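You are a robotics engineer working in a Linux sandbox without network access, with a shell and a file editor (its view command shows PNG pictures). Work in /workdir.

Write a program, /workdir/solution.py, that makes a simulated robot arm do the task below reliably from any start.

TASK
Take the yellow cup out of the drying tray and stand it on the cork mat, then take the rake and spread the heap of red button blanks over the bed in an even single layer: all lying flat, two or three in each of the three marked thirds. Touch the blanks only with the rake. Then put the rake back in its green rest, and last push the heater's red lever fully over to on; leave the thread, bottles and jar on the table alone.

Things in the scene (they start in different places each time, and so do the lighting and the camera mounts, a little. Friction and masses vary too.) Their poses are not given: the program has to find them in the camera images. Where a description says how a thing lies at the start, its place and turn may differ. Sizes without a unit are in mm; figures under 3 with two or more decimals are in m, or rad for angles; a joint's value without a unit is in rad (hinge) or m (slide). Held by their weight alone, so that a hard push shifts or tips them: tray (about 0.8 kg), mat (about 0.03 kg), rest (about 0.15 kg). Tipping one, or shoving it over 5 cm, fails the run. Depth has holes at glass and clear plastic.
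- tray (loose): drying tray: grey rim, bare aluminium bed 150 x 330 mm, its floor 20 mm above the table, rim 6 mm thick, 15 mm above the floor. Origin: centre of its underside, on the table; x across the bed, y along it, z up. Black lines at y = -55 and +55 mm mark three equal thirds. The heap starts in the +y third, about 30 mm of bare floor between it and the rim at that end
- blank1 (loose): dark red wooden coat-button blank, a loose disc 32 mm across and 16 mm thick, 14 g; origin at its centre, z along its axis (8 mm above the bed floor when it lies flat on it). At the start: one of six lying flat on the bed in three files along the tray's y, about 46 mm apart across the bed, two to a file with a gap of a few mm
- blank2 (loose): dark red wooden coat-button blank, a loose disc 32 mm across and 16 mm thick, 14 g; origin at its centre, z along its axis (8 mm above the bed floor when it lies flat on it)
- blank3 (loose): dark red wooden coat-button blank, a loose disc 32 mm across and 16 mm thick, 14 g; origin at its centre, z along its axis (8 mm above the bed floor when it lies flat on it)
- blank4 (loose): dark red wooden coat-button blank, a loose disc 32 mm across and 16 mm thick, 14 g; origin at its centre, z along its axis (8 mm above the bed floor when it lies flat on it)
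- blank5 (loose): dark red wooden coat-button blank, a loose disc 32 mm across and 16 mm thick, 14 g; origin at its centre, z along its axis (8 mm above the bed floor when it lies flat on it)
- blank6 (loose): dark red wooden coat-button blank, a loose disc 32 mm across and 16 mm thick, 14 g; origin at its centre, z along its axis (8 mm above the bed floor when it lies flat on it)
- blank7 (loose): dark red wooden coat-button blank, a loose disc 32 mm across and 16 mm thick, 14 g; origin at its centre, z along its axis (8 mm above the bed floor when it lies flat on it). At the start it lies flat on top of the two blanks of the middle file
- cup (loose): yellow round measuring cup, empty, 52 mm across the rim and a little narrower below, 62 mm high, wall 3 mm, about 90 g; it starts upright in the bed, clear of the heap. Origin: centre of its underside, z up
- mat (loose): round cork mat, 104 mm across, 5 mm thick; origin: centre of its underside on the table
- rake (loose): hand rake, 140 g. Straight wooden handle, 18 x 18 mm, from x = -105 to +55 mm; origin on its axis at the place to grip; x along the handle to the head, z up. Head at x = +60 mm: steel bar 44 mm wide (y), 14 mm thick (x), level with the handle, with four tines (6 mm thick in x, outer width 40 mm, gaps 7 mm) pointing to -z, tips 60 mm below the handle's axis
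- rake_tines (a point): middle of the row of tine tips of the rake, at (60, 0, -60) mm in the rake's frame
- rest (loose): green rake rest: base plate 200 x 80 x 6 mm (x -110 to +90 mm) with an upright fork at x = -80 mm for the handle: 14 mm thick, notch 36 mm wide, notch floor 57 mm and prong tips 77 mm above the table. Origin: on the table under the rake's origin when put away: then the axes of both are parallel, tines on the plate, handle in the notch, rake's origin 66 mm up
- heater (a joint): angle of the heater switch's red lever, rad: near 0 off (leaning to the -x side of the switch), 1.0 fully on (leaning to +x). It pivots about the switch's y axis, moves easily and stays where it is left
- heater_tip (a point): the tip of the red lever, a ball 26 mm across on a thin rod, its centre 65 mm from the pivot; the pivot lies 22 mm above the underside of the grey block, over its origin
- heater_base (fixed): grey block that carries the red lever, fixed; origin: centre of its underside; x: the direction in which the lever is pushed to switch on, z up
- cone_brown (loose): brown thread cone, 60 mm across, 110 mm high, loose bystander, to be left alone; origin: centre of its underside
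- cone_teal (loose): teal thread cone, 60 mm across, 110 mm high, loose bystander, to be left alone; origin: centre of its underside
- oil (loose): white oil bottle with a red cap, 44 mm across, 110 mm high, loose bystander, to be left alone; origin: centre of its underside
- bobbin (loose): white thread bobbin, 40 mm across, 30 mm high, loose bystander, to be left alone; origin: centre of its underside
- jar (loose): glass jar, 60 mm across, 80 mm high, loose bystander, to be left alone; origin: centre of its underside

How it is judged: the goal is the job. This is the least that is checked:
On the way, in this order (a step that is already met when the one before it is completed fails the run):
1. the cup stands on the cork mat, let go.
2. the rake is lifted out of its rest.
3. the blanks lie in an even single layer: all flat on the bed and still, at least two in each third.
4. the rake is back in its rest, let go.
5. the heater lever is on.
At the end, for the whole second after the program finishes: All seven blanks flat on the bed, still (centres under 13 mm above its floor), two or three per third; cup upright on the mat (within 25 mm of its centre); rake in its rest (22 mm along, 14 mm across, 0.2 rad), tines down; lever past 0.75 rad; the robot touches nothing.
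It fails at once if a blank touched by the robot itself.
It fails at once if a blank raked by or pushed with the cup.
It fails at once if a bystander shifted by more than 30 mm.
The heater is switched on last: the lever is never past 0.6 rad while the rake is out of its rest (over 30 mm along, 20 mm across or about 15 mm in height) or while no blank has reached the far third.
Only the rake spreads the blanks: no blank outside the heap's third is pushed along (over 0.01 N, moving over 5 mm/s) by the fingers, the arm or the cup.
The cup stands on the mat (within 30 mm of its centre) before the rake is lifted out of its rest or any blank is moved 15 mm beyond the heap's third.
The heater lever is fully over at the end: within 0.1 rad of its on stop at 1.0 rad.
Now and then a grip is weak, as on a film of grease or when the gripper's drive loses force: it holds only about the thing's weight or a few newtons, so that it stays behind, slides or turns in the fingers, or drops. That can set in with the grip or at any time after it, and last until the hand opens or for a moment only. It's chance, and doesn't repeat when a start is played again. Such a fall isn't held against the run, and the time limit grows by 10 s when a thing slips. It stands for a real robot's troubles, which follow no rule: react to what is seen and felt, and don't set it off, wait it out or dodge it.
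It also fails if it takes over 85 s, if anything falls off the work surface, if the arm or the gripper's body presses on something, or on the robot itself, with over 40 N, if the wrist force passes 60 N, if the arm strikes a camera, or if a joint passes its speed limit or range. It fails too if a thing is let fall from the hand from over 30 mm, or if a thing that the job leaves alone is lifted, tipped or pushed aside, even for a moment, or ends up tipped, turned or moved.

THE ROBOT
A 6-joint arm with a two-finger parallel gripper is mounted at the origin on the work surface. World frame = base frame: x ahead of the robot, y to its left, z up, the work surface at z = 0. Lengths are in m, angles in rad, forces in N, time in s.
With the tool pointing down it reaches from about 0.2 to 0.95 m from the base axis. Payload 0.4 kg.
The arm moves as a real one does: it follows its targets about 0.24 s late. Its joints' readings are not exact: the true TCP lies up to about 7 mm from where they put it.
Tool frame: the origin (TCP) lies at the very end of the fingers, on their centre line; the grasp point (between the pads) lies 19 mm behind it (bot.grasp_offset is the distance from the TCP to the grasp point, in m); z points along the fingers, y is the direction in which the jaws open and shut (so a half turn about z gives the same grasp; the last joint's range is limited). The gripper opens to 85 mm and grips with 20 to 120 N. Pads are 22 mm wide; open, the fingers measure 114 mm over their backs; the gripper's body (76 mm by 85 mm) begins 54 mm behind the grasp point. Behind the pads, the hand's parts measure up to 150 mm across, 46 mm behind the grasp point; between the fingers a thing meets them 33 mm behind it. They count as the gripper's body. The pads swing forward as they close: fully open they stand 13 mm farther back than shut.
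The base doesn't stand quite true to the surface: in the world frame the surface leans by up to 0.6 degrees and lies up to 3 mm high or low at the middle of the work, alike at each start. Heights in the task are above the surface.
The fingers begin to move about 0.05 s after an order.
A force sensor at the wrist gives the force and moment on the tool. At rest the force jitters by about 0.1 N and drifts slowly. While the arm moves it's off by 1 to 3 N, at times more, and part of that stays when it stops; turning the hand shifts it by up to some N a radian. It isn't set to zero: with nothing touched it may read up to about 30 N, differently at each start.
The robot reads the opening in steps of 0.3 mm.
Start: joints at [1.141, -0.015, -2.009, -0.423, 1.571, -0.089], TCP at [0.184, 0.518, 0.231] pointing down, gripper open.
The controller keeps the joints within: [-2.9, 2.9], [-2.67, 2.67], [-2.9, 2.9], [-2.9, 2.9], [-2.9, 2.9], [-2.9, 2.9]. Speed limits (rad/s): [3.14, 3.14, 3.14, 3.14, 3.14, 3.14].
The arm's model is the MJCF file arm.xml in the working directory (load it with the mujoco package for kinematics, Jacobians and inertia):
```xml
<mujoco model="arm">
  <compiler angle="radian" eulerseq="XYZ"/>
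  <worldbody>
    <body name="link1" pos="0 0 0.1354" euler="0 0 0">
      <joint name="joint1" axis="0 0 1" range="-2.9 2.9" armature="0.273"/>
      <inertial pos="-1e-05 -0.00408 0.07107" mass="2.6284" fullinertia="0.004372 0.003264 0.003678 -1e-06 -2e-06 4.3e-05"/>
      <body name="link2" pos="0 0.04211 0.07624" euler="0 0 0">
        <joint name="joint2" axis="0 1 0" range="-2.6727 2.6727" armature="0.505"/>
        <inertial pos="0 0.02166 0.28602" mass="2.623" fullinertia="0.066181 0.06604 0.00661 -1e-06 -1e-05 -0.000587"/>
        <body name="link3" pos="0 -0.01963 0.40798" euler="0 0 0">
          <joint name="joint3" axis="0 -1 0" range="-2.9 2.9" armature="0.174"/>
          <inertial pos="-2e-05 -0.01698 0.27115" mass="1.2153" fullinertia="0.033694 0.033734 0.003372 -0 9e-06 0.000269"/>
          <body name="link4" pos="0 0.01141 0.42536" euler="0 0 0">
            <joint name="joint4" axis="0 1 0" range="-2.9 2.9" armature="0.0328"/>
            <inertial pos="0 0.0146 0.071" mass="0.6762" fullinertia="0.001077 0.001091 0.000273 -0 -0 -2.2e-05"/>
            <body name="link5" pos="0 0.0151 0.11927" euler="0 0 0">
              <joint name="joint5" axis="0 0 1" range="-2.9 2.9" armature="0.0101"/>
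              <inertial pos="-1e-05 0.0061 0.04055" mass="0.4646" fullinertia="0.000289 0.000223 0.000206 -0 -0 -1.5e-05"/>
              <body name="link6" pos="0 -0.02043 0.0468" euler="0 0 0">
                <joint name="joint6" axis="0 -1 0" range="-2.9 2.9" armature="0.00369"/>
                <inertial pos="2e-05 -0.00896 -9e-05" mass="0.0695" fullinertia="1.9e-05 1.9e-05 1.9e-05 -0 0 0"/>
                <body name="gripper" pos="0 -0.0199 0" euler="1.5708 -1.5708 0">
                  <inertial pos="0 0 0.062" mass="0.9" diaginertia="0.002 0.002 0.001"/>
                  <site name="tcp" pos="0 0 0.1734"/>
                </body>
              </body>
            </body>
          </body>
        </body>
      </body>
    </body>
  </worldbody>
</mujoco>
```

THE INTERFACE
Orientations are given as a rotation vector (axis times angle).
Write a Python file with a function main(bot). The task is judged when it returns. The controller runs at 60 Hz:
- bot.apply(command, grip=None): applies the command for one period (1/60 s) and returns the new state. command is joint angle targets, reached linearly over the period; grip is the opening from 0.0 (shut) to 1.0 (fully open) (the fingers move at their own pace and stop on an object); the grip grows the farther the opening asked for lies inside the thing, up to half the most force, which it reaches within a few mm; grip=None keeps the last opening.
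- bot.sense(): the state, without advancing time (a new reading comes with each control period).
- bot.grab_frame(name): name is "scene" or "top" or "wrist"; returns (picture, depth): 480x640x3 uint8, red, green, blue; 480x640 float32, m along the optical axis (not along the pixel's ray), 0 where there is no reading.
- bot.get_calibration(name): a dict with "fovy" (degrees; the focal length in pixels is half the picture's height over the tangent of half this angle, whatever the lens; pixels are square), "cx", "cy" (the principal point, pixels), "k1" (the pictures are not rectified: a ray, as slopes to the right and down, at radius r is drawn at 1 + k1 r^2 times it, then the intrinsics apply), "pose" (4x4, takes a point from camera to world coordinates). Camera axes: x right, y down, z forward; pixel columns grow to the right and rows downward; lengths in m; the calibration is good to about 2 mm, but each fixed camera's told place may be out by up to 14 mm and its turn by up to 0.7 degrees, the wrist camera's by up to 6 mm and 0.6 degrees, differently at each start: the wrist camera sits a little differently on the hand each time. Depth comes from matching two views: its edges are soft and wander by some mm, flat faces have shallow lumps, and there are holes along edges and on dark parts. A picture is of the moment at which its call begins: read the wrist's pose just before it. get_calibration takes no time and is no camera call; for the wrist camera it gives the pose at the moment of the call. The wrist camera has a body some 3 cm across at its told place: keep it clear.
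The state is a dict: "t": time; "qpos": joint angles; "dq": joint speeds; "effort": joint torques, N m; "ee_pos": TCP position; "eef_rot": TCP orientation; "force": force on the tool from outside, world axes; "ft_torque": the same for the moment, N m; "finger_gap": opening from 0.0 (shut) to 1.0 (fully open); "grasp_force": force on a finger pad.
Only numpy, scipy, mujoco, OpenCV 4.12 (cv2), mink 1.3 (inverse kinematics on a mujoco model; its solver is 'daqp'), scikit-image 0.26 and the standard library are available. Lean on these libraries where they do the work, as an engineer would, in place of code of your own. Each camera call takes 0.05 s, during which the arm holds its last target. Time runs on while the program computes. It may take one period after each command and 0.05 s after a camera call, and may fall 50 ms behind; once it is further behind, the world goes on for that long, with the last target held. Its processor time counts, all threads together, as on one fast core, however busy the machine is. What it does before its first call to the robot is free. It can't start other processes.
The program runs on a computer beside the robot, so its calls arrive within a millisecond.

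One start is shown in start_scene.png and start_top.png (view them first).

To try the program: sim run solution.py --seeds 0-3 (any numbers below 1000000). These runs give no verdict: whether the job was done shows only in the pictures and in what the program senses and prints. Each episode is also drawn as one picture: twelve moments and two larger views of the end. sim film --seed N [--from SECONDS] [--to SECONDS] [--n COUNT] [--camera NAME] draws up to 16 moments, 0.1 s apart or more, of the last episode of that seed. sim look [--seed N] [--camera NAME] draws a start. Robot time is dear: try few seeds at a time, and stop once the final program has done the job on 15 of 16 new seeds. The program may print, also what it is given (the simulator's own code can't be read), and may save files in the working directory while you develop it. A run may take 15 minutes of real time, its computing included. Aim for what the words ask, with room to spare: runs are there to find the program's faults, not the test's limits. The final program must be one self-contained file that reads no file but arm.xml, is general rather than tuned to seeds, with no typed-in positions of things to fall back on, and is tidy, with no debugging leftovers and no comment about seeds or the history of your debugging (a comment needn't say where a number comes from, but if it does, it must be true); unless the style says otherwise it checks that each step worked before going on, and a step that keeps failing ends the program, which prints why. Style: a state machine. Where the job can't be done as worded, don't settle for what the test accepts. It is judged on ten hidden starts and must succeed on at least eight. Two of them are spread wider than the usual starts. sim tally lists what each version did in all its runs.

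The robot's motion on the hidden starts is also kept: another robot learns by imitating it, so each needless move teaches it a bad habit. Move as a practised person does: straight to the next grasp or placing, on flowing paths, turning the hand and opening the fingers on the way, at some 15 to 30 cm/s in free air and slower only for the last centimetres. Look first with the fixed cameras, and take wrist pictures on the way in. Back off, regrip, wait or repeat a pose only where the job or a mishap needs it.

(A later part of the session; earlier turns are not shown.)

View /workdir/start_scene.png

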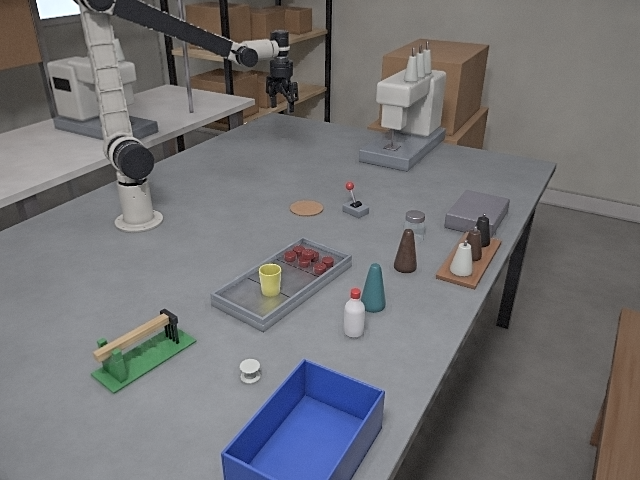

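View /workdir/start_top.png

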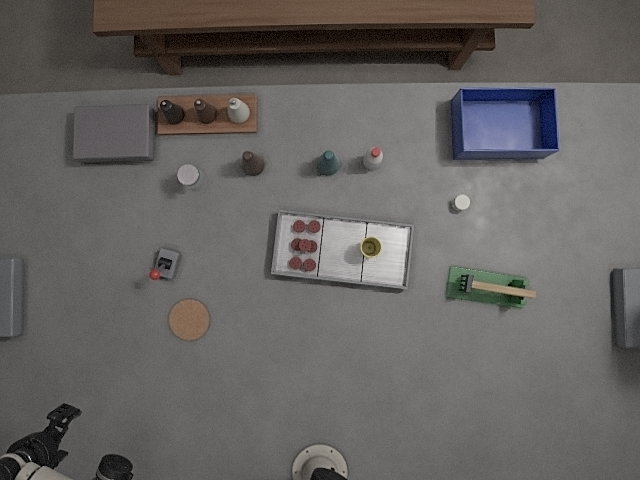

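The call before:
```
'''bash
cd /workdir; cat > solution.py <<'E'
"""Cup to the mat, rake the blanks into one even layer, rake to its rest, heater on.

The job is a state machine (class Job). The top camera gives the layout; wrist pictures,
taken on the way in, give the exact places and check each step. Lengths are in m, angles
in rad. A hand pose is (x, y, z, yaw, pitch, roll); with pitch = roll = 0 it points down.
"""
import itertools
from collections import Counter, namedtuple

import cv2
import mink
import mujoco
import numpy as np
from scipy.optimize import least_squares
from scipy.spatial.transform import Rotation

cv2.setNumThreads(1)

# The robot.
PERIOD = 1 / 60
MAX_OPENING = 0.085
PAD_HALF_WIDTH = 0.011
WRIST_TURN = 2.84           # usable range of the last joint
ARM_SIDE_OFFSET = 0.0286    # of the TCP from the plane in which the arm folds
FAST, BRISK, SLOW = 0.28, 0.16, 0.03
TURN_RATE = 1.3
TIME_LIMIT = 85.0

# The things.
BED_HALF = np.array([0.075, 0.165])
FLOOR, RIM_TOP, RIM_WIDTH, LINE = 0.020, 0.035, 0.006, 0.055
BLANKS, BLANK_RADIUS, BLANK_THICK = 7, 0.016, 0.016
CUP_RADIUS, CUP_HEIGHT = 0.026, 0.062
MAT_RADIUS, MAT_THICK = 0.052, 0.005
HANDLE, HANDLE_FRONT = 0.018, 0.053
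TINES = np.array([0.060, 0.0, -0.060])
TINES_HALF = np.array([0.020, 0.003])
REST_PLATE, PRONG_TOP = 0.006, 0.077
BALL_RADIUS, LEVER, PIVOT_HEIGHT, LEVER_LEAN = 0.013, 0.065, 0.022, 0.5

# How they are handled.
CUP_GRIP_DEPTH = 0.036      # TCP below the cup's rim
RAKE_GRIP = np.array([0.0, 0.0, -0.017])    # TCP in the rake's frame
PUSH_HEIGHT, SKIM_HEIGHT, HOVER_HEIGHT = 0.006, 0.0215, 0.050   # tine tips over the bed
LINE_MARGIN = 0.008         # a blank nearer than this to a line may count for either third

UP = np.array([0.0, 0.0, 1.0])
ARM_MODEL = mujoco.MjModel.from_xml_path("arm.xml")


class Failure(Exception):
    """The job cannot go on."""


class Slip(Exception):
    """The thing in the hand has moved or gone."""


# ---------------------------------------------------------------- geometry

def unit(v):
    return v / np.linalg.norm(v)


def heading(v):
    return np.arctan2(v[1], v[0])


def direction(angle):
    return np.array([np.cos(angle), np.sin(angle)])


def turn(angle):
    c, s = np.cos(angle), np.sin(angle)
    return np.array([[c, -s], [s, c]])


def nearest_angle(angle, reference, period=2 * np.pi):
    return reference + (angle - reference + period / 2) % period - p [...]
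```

```text
start 0.046 0.032 (array([0.624 , 0.1134]), array([0.3828, 0.3375]), array([[-0.1715, -0.9852,  0.    ,  0.4511],
       [ 0.9852, -0.1715,  0.    , -0.414 ],
       [ 0.    ,  0.    ,  1.    ,  0.0645],
       [ 0.    ,  0.    ,  0.    ,  1.    ]]), (array([0.6036, 0.1549]), np.float64(0.1914815995505852)), (array([0.4187, 0.4323]), array([0.9762, 0.217 ])), 8355)
start 0.009 0.002 [ 0.0035 -0.0021 -0.0007]
heater 0.01 0.006 (Switch(pivot=array([0.4624, 0.4196, 0.028 ]), forward=array([0.9867, 0.1625]), angle=np.float64(0.012105801424283302)), array([0.4322, 0.4155, 0.0854]))
mat 0.009 0.003 [0.3952 0.3167 0.0109]
cup_mv 0.009 0.009 (None, array([0.6149, 0.1338]), np.float64(0.18020372191826223), np.float64(0.02742437156441111))
cup 0.009 0.008 (array([0.6301, 0.086 , 0.0887]), array([0.6148, 0.1346]), np.float64(0.17754211747285467), np.float64(0.02745691866949495))
cup2 0.01 0.008 (array([0.6314, 0.0849, 0.0895]), array([0.6152, 0.135 ]), np.float64(0.1765664187532669), np.float64(0.027291290812966253))
rake_mv 0.01 0.002 (array([-0.1606,  0.987 , -0.0086]), array([ 0.4585, -0.4263,  0.0752]))
rake 0.01 0.002 (array([-0.1587,  0.9873, -0.0092]), array([ 0.457 , -0.427 ,  0.0752]))
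rake2 0.009 0.002 (array([-0.1576,  0.9875, -0.0087]), array([ 0.4569, -0.4268,  0.075 ]))
rake3 0.009 0.002 (array([-0.1582,  0.9874, -0.0092]), array([ 0.4569, -0.4268,  0.0752]))
heap 0.009 0.015 (array([0.615 , 0.1329]), np.float64(0.1764089056723535), np.float64(0.02720326025296482), ([array([-0.046,  0.114]), array([0.048, 0.08 ]), array([0.047, 0.114]), array([-0.045,  0.077]), array([-0.002,  0.079]), array([-0.001,  0.114])], [Proud(xy=array([-0.0036,  0.0979]), axis=None)]))
heap2 0.009 0.013 (array([0.6155, 0.1337]), np.float64(0.17611208653545413), np.float64(0.02687503863875247), ([array([-0.046,  0.114]), array([0.048, 0.08 ]), array([0.048, 0.114]), array([-0.0453,  0.0773]), array([-0.002,  0.078]), array([-0.0007,  0.1147])], [Proud(xy=array([-0.0037,  0.0979]), axis=None)]))
74 0.005392781999999929 2.284982637004679 [array([-0.044,  0.144]), array([-0.0427,  0.104 ]), array([-0.0387, -0.066 ])]
84 0.0057086219999999965 0.10000000000000002 [array([-0.0037,  0.1399]), array([-0.0037,  0.016 ])]
128 0.008661062999999913 0.23250000000000015 [array([0.046, 0.144]), array([0.0383, 0.104 ]), array([0.036, 0.039])]
start 0.03 0.027 (array([0.5874, 0.0648]), array([0.5932, 0.4088]), array([[-0.0515, -0.9987,  0.    ,  0.4959],
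       [ 0.9987, -0.0515,  0.    , -0.3084],
       [ 0.    ,  0.    ,  1.    ,  0.0633],
       [ 0.    ,  0.    ,  0.    ,  1.    ]]), (array([0.6174, 0.1089]), np.float64(-0.1930017557746937)), (array([0.4226, 0.3215]), array([1.    , 0.0001])), 8102)
start 0.009 0.001 [-0.0024 -0.0027 -0.0008]
heater 0.009 0.004 (Switch(pivot=array([0.4393, 0.32  , 0.03  ]), forward=array([0.9982, 0.0596]), angle=np.float64(0.10340349535844512)), array([0.4143, 0.3171, 0.0899]))
mat 0.01 0.004 [0.5852 0.4053 0.0137]
cup_mv 0.009 0.008 (array([0.5772, 0.0552, 0.0899]), array([0.6084, 0.1045]), np.float64(-0.19431719822940385), np.float64(0.029413482591328154))
cup 0.009 0.008 (array([0.5769, 0.0548, 0.0905]), array([0.6085, 0.1057]), np.float64(-0.19455421702245132), np.float64(0.029428143281931454))
cup2 0.009 0.008 (array([0.5772, 0.0538, 0.0907]), array([0.6093, 0.1059]), np.float64(-0.19732162030728478), np.float64(0.028955072225899034))
rake_mv 0.009 0.002 (array([-0.0637,  0.9979, -0.0064]), array([ 0.4899, -0.3133,  0.0763]))
rake 0.009 0.002 (array([-0.0564,  0.9984, -0.0062]), array([ 0.4888, -0.314 ,  0.0763]))
rake2 0.009 0.002 (array([-0.0603,  0.9982, -0.0074]), array([ 0.489 , -0.3141,  0.0759]))
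rake3 0.009 0.002 (array([-0.0597,  0.9982, -0.0067]), array([ 0.4888, -0.314 ,  0.0762]))
heap 0.009 0.015 (array([0.609 , 0.1017]), np.float64(-0.19393163857020904), np.float64(0.029367242724122982), ([array([0.046, 0.078]), array([0.042, 0.114]), array([-0.044,  0.116]), array([-0.046,  0.081]), array([0.002, 0.114]), array([0.002, 0.08 ])], [Proud(xy=array([0.0022, 0.0971]), axis=None)]))
heap2 0.009 0.015 (array([0.6096, 0.1029]), np.float64(-0.19397720525202924), np.float64(0.029052414689815925), ([array([0.046, 0.08 ]), array([-0.044,  0.116]), array([0.042, 0.114]), array([-0.046,  0.082]), array([0.002, 0.08 ]), array([0.002, 0.114])], [Proud(xy=array([0.0019, 0.097 ]), axis=None)]))
66 0.005530721999999821 2.2843725393319376 [array([0.041, 0.144]), array([0.041, 0.104]), array([ 0.037, -0.066])]
82 0.005970352999999928 0.10000000000000002 [array([0.0019, 0.139 ]), array([0.0019, 0.018 ])]
138 0.009880163000000053 0.23334359711335667 [array([-0.042,  0.146]), array([-0.0371,  0.106 ]), array([-0.036,  0.039])]
```

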